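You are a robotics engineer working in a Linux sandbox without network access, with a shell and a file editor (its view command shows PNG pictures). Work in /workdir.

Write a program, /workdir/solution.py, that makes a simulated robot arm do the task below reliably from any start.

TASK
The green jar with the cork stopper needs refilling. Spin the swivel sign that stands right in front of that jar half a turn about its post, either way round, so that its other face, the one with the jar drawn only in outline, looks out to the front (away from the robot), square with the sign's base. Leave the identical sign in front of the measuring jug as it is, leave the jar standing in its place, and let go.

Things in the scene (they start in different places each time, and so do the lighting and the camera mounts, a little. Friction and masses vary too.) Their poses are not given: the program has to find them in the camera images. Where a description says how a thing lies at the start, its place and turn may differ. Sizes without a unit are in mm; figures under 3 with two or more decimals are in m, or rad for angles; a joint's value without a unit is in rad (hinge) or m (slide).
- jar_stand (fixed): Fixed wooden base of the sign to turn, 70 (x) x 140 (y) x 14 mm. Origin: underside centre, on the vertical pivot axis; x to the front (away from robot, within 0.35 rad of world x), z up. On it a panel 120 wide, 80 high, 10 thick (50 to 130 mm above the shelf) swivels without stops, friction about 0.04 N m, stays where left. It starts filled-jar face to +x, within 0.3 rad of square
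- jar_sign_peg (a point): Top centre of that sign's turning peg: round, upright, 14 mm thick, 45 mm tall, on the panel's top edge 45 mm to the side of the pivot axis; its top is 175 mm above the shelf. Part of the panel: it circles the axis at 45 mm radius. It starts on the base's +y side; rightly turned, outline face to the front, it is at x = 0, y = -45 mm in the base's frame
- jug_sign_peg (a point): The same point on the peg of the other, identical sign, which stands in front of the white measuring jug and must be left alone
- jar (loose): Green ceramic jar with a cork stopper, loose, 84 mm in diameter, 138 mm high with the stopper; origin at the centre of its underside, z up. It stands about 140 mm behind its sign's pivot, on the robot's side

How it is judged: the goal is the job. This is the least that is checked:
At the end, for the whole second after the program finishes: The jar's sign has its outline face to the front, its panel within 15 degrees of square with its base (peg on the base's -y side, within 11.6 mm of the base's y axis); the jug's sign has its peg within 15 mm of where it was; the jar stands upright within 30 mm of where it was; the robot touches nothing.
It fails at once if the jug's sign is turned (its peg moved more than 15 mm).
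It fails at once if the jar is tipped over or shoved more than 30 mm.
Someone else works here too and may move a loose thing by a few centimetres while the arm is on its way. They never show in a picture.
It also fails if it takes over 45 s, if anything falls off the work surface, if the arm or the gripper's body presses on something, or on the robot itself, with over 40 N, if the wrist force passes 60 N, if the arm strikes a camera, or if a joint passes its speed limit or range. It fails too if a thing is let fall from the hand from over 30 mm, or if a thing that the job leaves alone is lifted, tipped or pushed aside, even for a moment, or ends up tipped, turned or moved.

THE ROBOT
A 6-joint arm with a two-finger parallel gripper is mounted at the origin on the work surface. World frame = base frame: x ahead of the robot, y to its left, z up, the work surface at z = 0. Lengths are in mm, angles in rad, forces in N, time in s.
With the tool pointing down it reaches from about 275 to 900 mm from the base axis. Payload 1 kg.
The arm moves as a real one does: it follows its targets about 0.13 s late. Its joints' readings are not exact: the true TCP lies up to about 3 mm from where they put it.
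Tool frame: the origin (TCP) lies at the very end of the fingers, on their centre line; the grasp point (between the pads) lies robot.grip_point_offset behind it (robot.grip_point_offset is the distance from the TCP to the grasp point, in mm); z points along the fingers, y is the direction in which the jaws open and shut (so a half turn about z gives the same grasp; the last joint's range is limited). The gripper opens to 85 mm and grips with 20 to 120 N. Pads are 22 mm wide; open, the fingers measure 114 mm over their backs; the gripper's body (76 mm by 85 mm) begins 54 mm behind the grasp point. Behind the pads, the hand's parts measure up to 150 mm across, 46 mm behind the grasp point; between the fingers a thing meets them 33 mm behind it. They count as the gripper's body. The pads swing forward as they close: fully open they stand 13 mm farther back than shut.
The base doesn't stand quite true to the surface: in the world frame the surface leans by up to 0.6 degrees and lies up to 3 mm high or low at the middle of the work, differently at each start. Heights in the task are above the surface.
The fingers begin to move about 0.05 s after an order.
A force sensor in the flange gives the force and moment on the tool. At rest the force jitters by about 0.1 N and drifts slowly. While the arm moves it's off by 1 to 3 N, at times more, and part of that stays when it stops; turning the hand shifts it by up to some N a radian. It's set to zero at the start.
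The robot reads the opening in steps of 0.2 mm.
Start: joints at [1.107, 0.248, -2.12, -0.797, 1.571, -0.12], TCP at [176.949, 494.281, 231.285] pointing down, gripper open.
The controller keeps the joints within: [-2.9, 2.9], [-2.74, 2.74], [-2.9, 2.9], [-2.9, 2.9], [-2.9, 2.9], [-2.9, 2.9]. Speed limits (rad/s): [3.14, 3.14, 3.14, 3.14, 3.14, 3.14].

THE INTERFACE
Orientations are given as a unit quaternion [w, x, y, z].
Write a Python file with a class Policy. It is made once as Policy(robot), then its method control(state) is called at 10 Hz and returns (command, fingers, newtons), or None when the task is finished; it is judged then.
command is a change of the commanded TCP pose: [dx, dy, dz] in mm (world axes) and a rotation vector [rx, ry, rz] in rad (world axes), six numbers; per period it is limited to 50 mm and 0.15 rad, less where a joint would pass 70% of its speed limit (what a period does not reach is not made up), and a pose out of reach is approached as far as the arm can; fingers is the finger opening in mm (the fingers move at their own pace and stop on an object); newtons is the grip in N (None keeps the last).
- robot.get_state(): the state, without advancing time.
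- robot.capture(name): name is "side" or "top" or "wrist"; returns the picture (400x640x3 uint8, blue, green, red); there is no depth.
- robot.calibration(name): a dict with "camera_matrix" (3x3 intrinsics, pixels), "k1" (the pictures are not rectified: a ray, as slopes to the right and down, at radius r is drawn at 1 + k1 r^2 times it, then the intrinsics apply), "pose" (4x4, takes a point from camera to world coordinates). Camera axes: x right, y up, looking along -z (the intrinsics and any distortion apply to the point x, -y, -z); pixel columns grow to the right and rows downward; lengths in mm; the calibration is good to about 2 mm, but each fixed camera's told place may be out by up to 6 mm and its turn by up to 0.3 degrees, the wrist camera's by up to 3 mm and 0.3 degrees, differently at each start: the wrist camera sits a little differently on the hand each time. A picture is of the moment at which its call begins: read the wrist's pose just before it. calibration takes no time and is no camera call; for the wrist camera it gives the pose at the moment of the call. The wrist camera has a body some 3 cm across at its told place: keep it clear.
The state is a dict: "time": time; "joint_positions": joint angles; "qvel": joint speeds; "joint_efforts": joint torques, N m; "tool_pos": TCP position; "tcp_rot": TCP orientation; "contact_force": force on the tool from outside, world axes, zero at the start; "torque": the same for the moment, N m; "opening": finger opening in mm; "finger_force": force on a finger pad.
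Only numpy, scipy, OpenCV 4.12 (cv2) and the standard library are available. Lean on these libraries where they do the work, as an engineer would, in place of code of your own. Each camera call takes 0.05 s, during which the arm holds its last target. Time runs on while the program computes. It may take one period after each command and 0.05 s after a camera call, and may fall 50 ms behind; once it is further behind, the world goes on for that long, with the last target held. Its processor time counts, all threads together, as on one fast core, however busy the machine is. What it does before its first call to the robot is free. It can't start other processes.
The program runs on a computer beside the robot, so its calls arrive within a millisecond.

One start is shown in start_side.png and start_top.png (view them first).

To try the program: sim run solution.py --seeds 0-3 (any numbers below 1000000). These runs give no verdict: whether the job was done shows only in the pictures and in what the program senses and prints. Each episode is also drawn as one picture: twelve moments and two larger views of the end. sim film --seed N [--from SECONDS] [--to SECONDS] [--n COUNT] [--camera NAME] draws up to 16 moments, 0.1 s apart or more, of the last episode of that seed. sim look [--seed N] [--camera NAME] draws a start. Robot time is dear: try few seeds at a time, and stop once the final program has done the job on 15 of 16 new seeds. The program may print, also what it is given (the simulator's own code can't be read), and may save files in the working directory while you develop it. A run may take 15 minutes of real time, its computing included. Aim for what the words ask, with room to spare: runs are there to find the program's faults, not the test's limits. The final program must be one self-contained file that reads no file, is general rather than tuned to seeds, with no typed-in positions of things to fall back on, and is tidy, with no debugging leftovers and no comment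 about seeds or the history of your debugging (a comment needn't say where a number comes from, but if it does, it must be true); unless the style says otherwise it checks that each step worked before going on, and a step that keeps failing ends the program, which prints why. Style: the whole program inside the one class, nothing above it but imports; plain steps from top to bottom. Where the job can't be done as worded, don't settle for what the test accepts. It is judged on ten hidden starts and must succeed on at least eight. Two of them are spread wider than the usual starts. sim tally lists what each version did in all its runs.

View /workdir/start_side.png

View /workdir/start_top.png

```bash
cd /workdir; ls -la; sim --help; sim run --help; sim look --help; nproc
```

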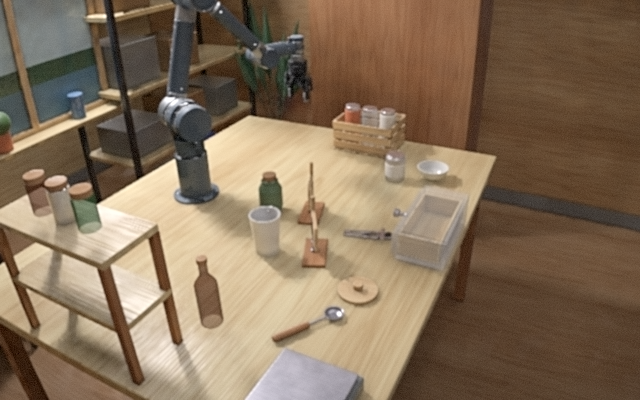

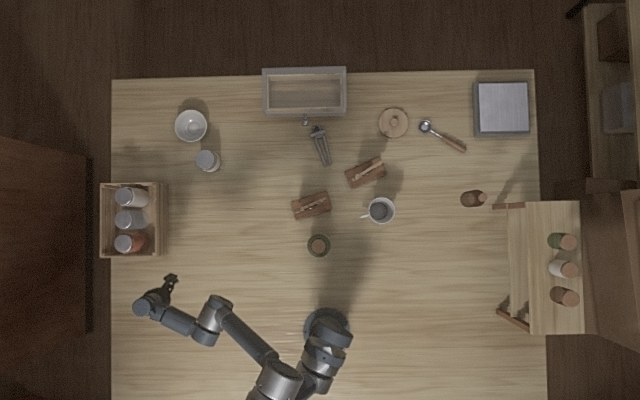

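```text
total 740
drwxr-xr-x  3 agent agent   4096 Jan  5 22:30 .
drwxr-xr-x 23 root  root    4096 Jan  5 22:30 ..
drwxr-xr-x  2 agent agent   4096 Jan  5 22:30 pics
-rw-r--r--  1 agent agent 390901 Jan  1  1970 start_side.png
-rw-r--r--  1 agent agent 350866 Jan  1  1970 start_top.png
usage: sim [-h] {run,look,film,tally} ...

positional arguments:
  {run,look,film,tally}

options:
  -h, --help            show this help message and exit
usage: sim run [-h] [--seeds SEEDS] [--film] program

positional arguments:
  program

options:
  -h, --help     show this help message and exit
  --seeds SEEDS
  --film
usage: sim look [-h] [--seed SEED] [--camera CAMERA]

options:
  -h, --help       show this help message and exit
  --seed SEED
  --camera CAMERA
4
```

```bash
cd /workdir; for s in 1 2 3 4 5 6; do sim look --seed $s --camera top; done; sim look --seed 1 --camera wrist; sim look --seed 1; ls pics
```

```text
picture: /workdir/pics/look_1.png
picture: /workdir/pics/look_2.png
picture: /workdir/pics/look_3.png
picture: /workdir/pics/look_4.png
picture: /workdir/pics/look_5.png
picture: /workdir/pics/look_6.png
picture: /workdir/pics/look_7.png
picture: /workdir/pics/look_8.png
look_1.png
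look_2.png
look_3.png
look_4.png
look_5.png
look_6.png
look_7.png
look_8.png
```

```bash
cd /workdir; python3 -c "
import cv2,numpy as np
I=[cv2.imread(f'pics/look_{i}.png') for i in range(1,9)]
print([i.shape for i in I])
cv2.imwrite('m.png',np.vstack([np.hstack(I[i:i+2]) for i in (0,2,4)]))"
```

View /workdir/m.png

View /workdir/pics/look_7.png

```text
[(400, 640, 3), (400, 640, 3), (400, 640, 3), (400, 640, 3), (400, 640, 3), (400, 640, 3), (400, 640, 3), (400, 640, 3)]
```

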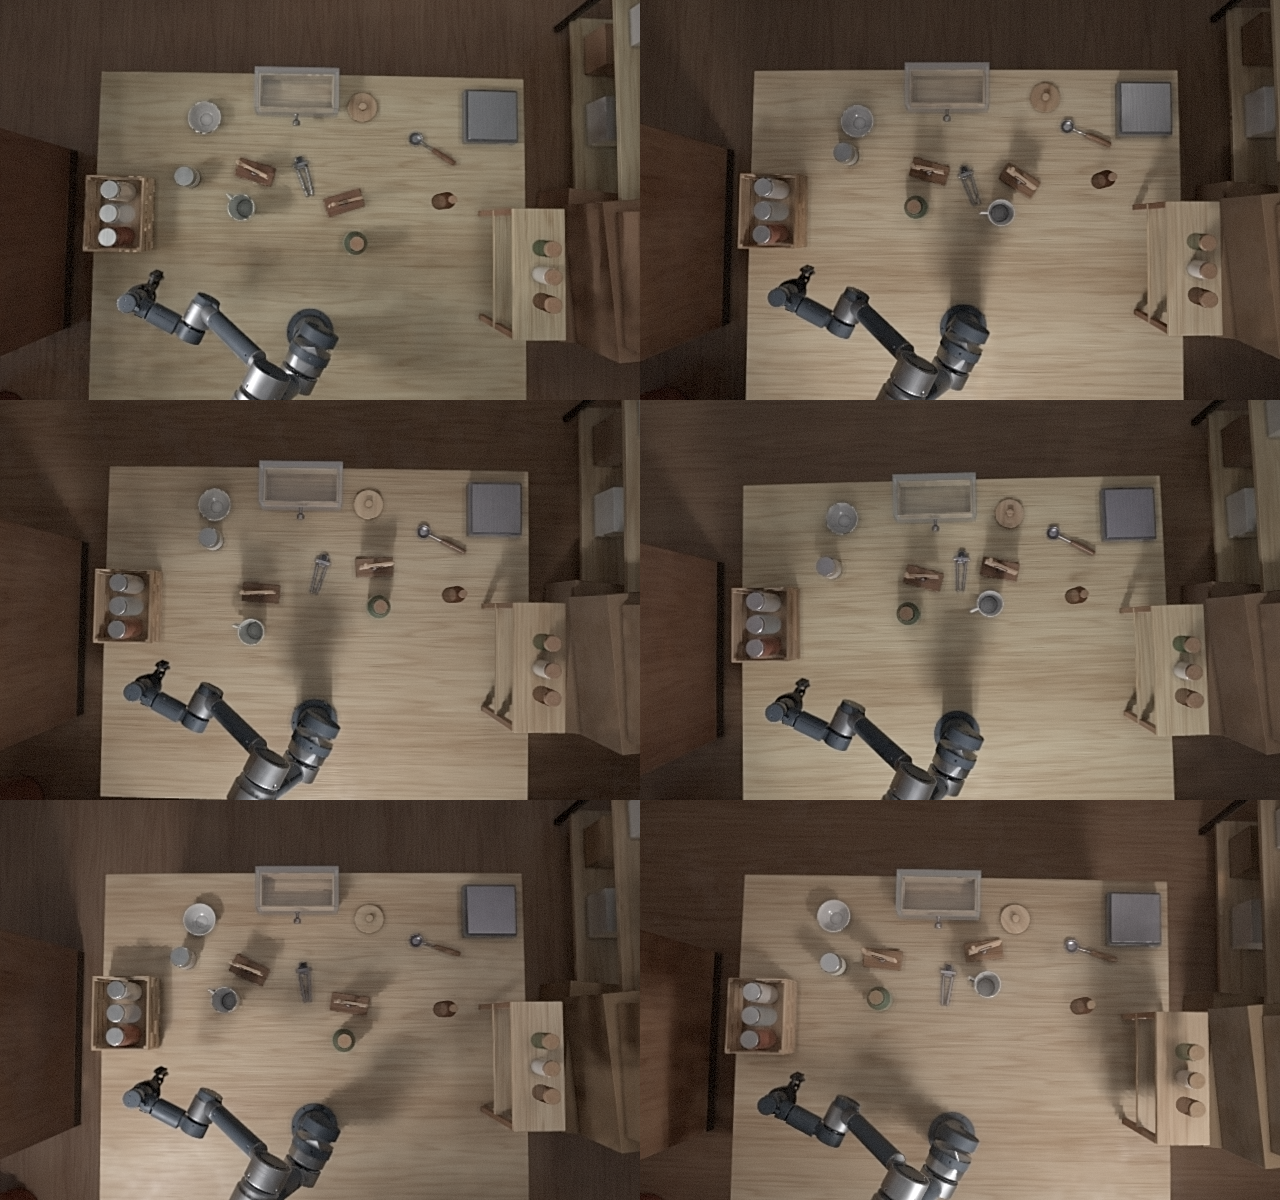

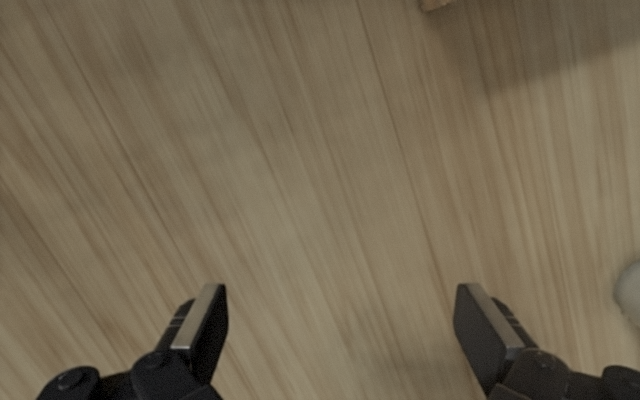

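```bash
cd /workdir; mkdir -p d; cat > probe.py <<'E'
import numpy as np, cv2, pickle, time
class Policy:
    def __init__(s, robot):
        s.r=robot
    def control(s, st):
        np.set_printoptions(precision=3,suppress=True)
        print(st, s.r.grip_point_offset)
        d={}
        for n in ('top','side','wrist'):
            c=s.r.calibration(n); print(n,c); d[n]=(c,s.r.capture(n))
        pickle.dump(d,open('d/p_%d.pkl'%(time.time()*1000),'wb'))
E
sim run probe.py --seeds 0; ls d
```

```text
seed 0: ran (1.45 s)
  peaks (forces smoothed over 0.04 s; joint_speed as a share of its limit): {'wrist_N': 0.03, 'joint_speed': 0.0}
  printed:
    {'time': 0.0, 'joint_positions': array([ 1.107,  0.248, -2.12 , -0.791,  1.571, -0.12 ]), 'qvel': array([ 0.   , -0.001, -0.001, -0.001, -0.003, -0.   ]), 'joint_efforts': array([ -0.024, -27.928,  15.656,  -3.514,   0.002,   0.002]), 'tool_pos': array([176.284, 492.976, 230.07 ]), 'tcp_rot': array([ 0.001,  0.818,  0.576, -0.003]), 'contact_force': array([0., 0., 0.]), 'torque': array([-0.   , -0.001,  0.001]), 'finger_force': 0.0, 'opening': 85.40899999999999} 18.700000000000003
    top {'camera_matrix': array([[510.871,   0.   , 323.264],
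           [  0.   , 510.871, 188.45 ],
           [  0.   ,   0.   ,   1.   ]]), 'k1': -0.03510630995395818, 'pose': array([[   0.011,    0.998,   -0.062,  398.615],
           [  -1.   ,    0.011,   -0.006,  -38.475],
           [  -0.006,    0.062,    0.998, 1904.734],
           [   0.   ,    0.   ,    0.   ,    1.   ]])}
    side {'camera_matrix': array([[504.719,   0.   , 314.879],
           [  0.   , 504.719, 194.087],
           [  0.   ,   0.   ,   1.   ]]), 'k1': -0.14885259792999544, 'pose': array([[    0.896,    -0.206,     0.393,  1136.786],
           [    0.444,     0.435,    -0.784, -1279.607],
           [   -0.009,     0.877,     0.481,   895.202],
           [    0.   ,     0.   ,     0.   ,     1.   ]])}
    wrist {'camera_matrix': array([[396.726,   0.   , 321.85 ],
           [  0.   , 396.726, 200.028],
           [  0.   ,   0.   ,   1.   ]]), 'k1': 0.013020040977326525, 'pose': array([[  0.941,   0.318,   0.114, 196.957],
           [ -0.338,   0.887,   0.315, 575.912],
           [ -0.001,  -0.335,   0.942, 372.327],
           [  0.   ,   0.   ,   0.   ,   1.   ]])}
1 run
p_1799188311118.pkl
```

```bash
cd /workdir; python3 -c "
import cv2,numpy as np
I=[cv2.resize(cv2.imread(f'pics/look_{i}.png')[120:270,190:430],None,fx=3,fy=3,interpolation=cv2.INTER_CUBIC) for i in range(1,6)]
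I.append(cv2.resize(cv2.imread('start_side.png')[140:290,180:420],None,fx=3,fy=3,interpolation=cv2.INTER_CUBIC))
cv2.imwrite('m.png',np.vstack([np.hstack(I[i:i+2]) for i in (0,2,4)]))"
```

View /workdir/m.png

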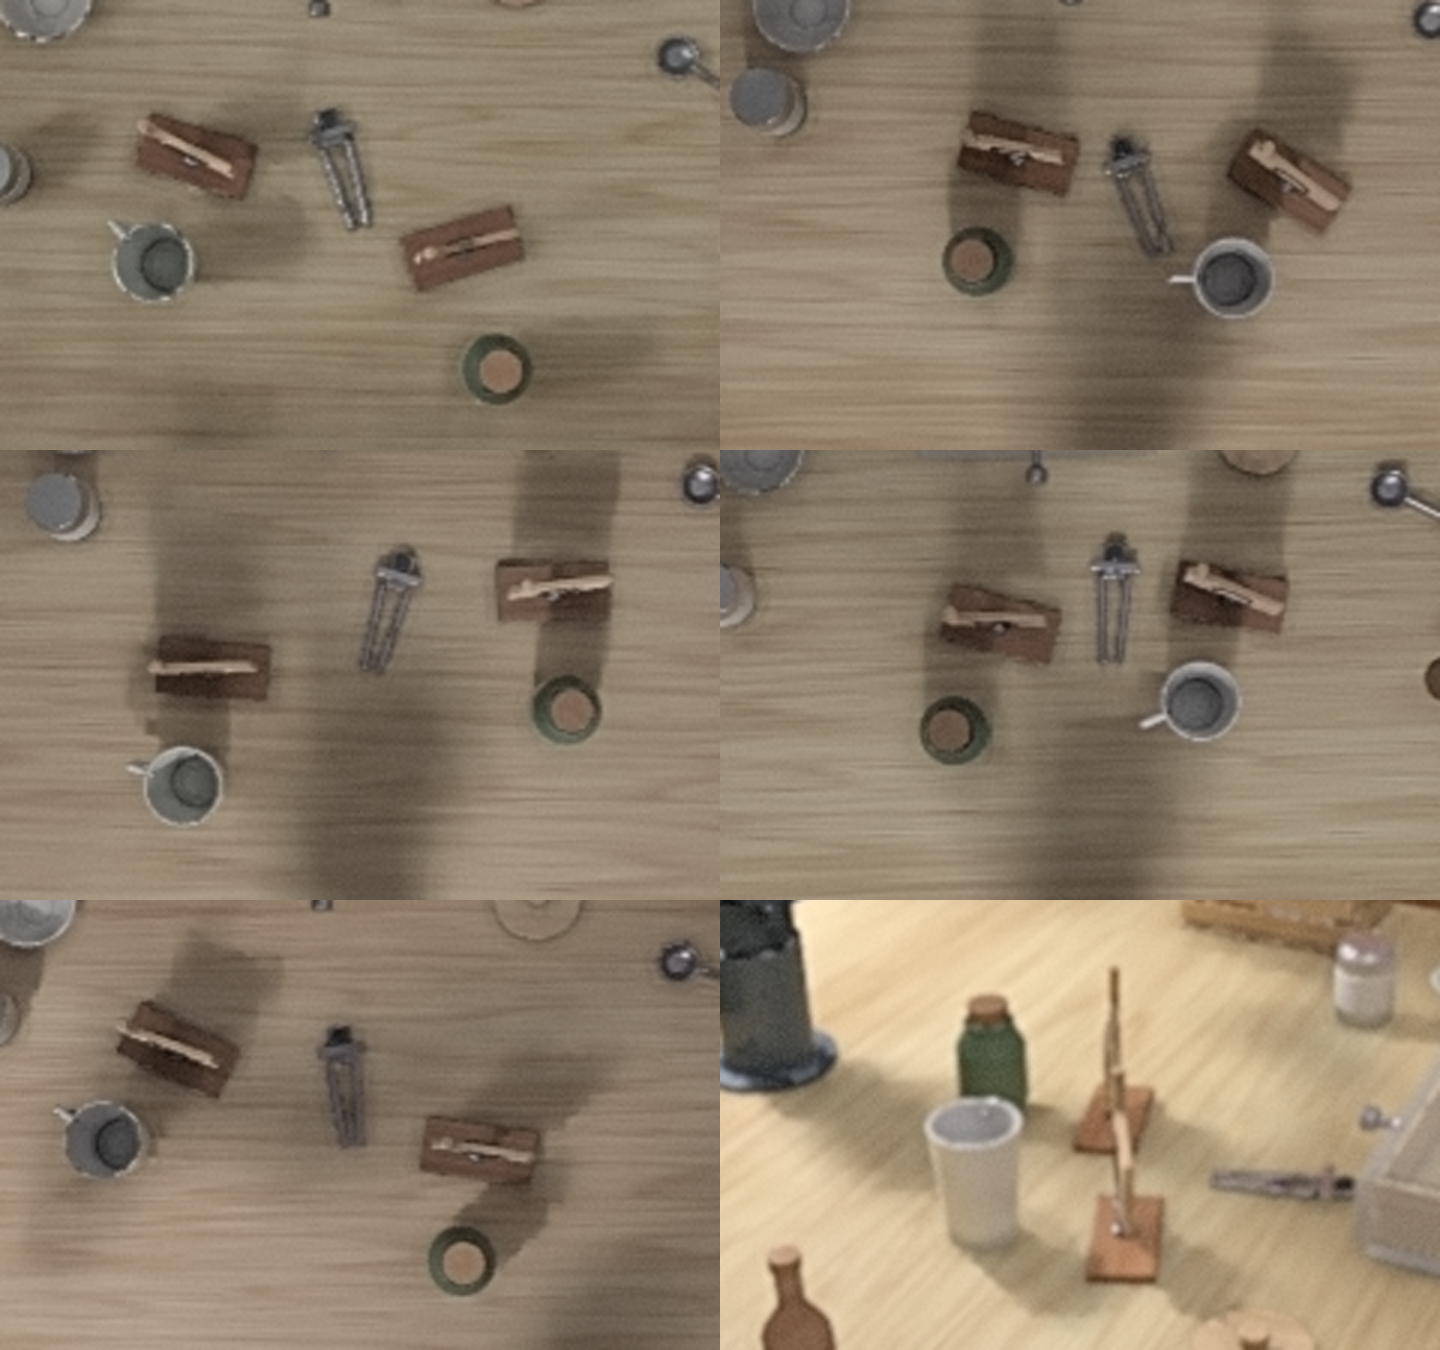

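```bash
cd /workdir; python3 -c "
import cv2,numpy as np
I=[]
for i in range(1,7):
  a=cv2.GaussianBlur(cv2.imread(f'pics/look_{i}.png').astype('f4'),(0,0),.7)+3
  r=np.log(a[...,2]/a[...,1]); m=np.median(r[120:270,190:430]); r-=m; print(m,np.percentile(r[120:270,190:430],[.2,5,95,98,99]))
  I.append(cv2.applyColorMap(np.clip(128+r*400,0,255).astype('u1'),cv2.COLORMAP_JET))
cv2.imwrite('m.png',np.vstack([np.hstack(I[i:i+2]) for i in (0,2,4)]))"
```

View /workdir/m.png

```text
0.099419676 [-0.12145508 -0.03786378  0.04360508  0.15739002  0.17821112]
0.119646475 [-0.11044129 -0.04250407  0.04009163  0.13619213  0.17392348]
0.11731547 [-0.11731571 -0.03132537  0.0291419   0.1024717   0.13557638]
0.10217892 [-0.09101191 -0.02760773  0.05062935  0.13480955  0.16451096]
0.12874156 [-0.11365522 -0.0241236   0.03637946  0.10928342  0.12789694]
0.13252988 [-0.13419553 -0.03403205  0.03742421  0.09381832  0.10824432]
```

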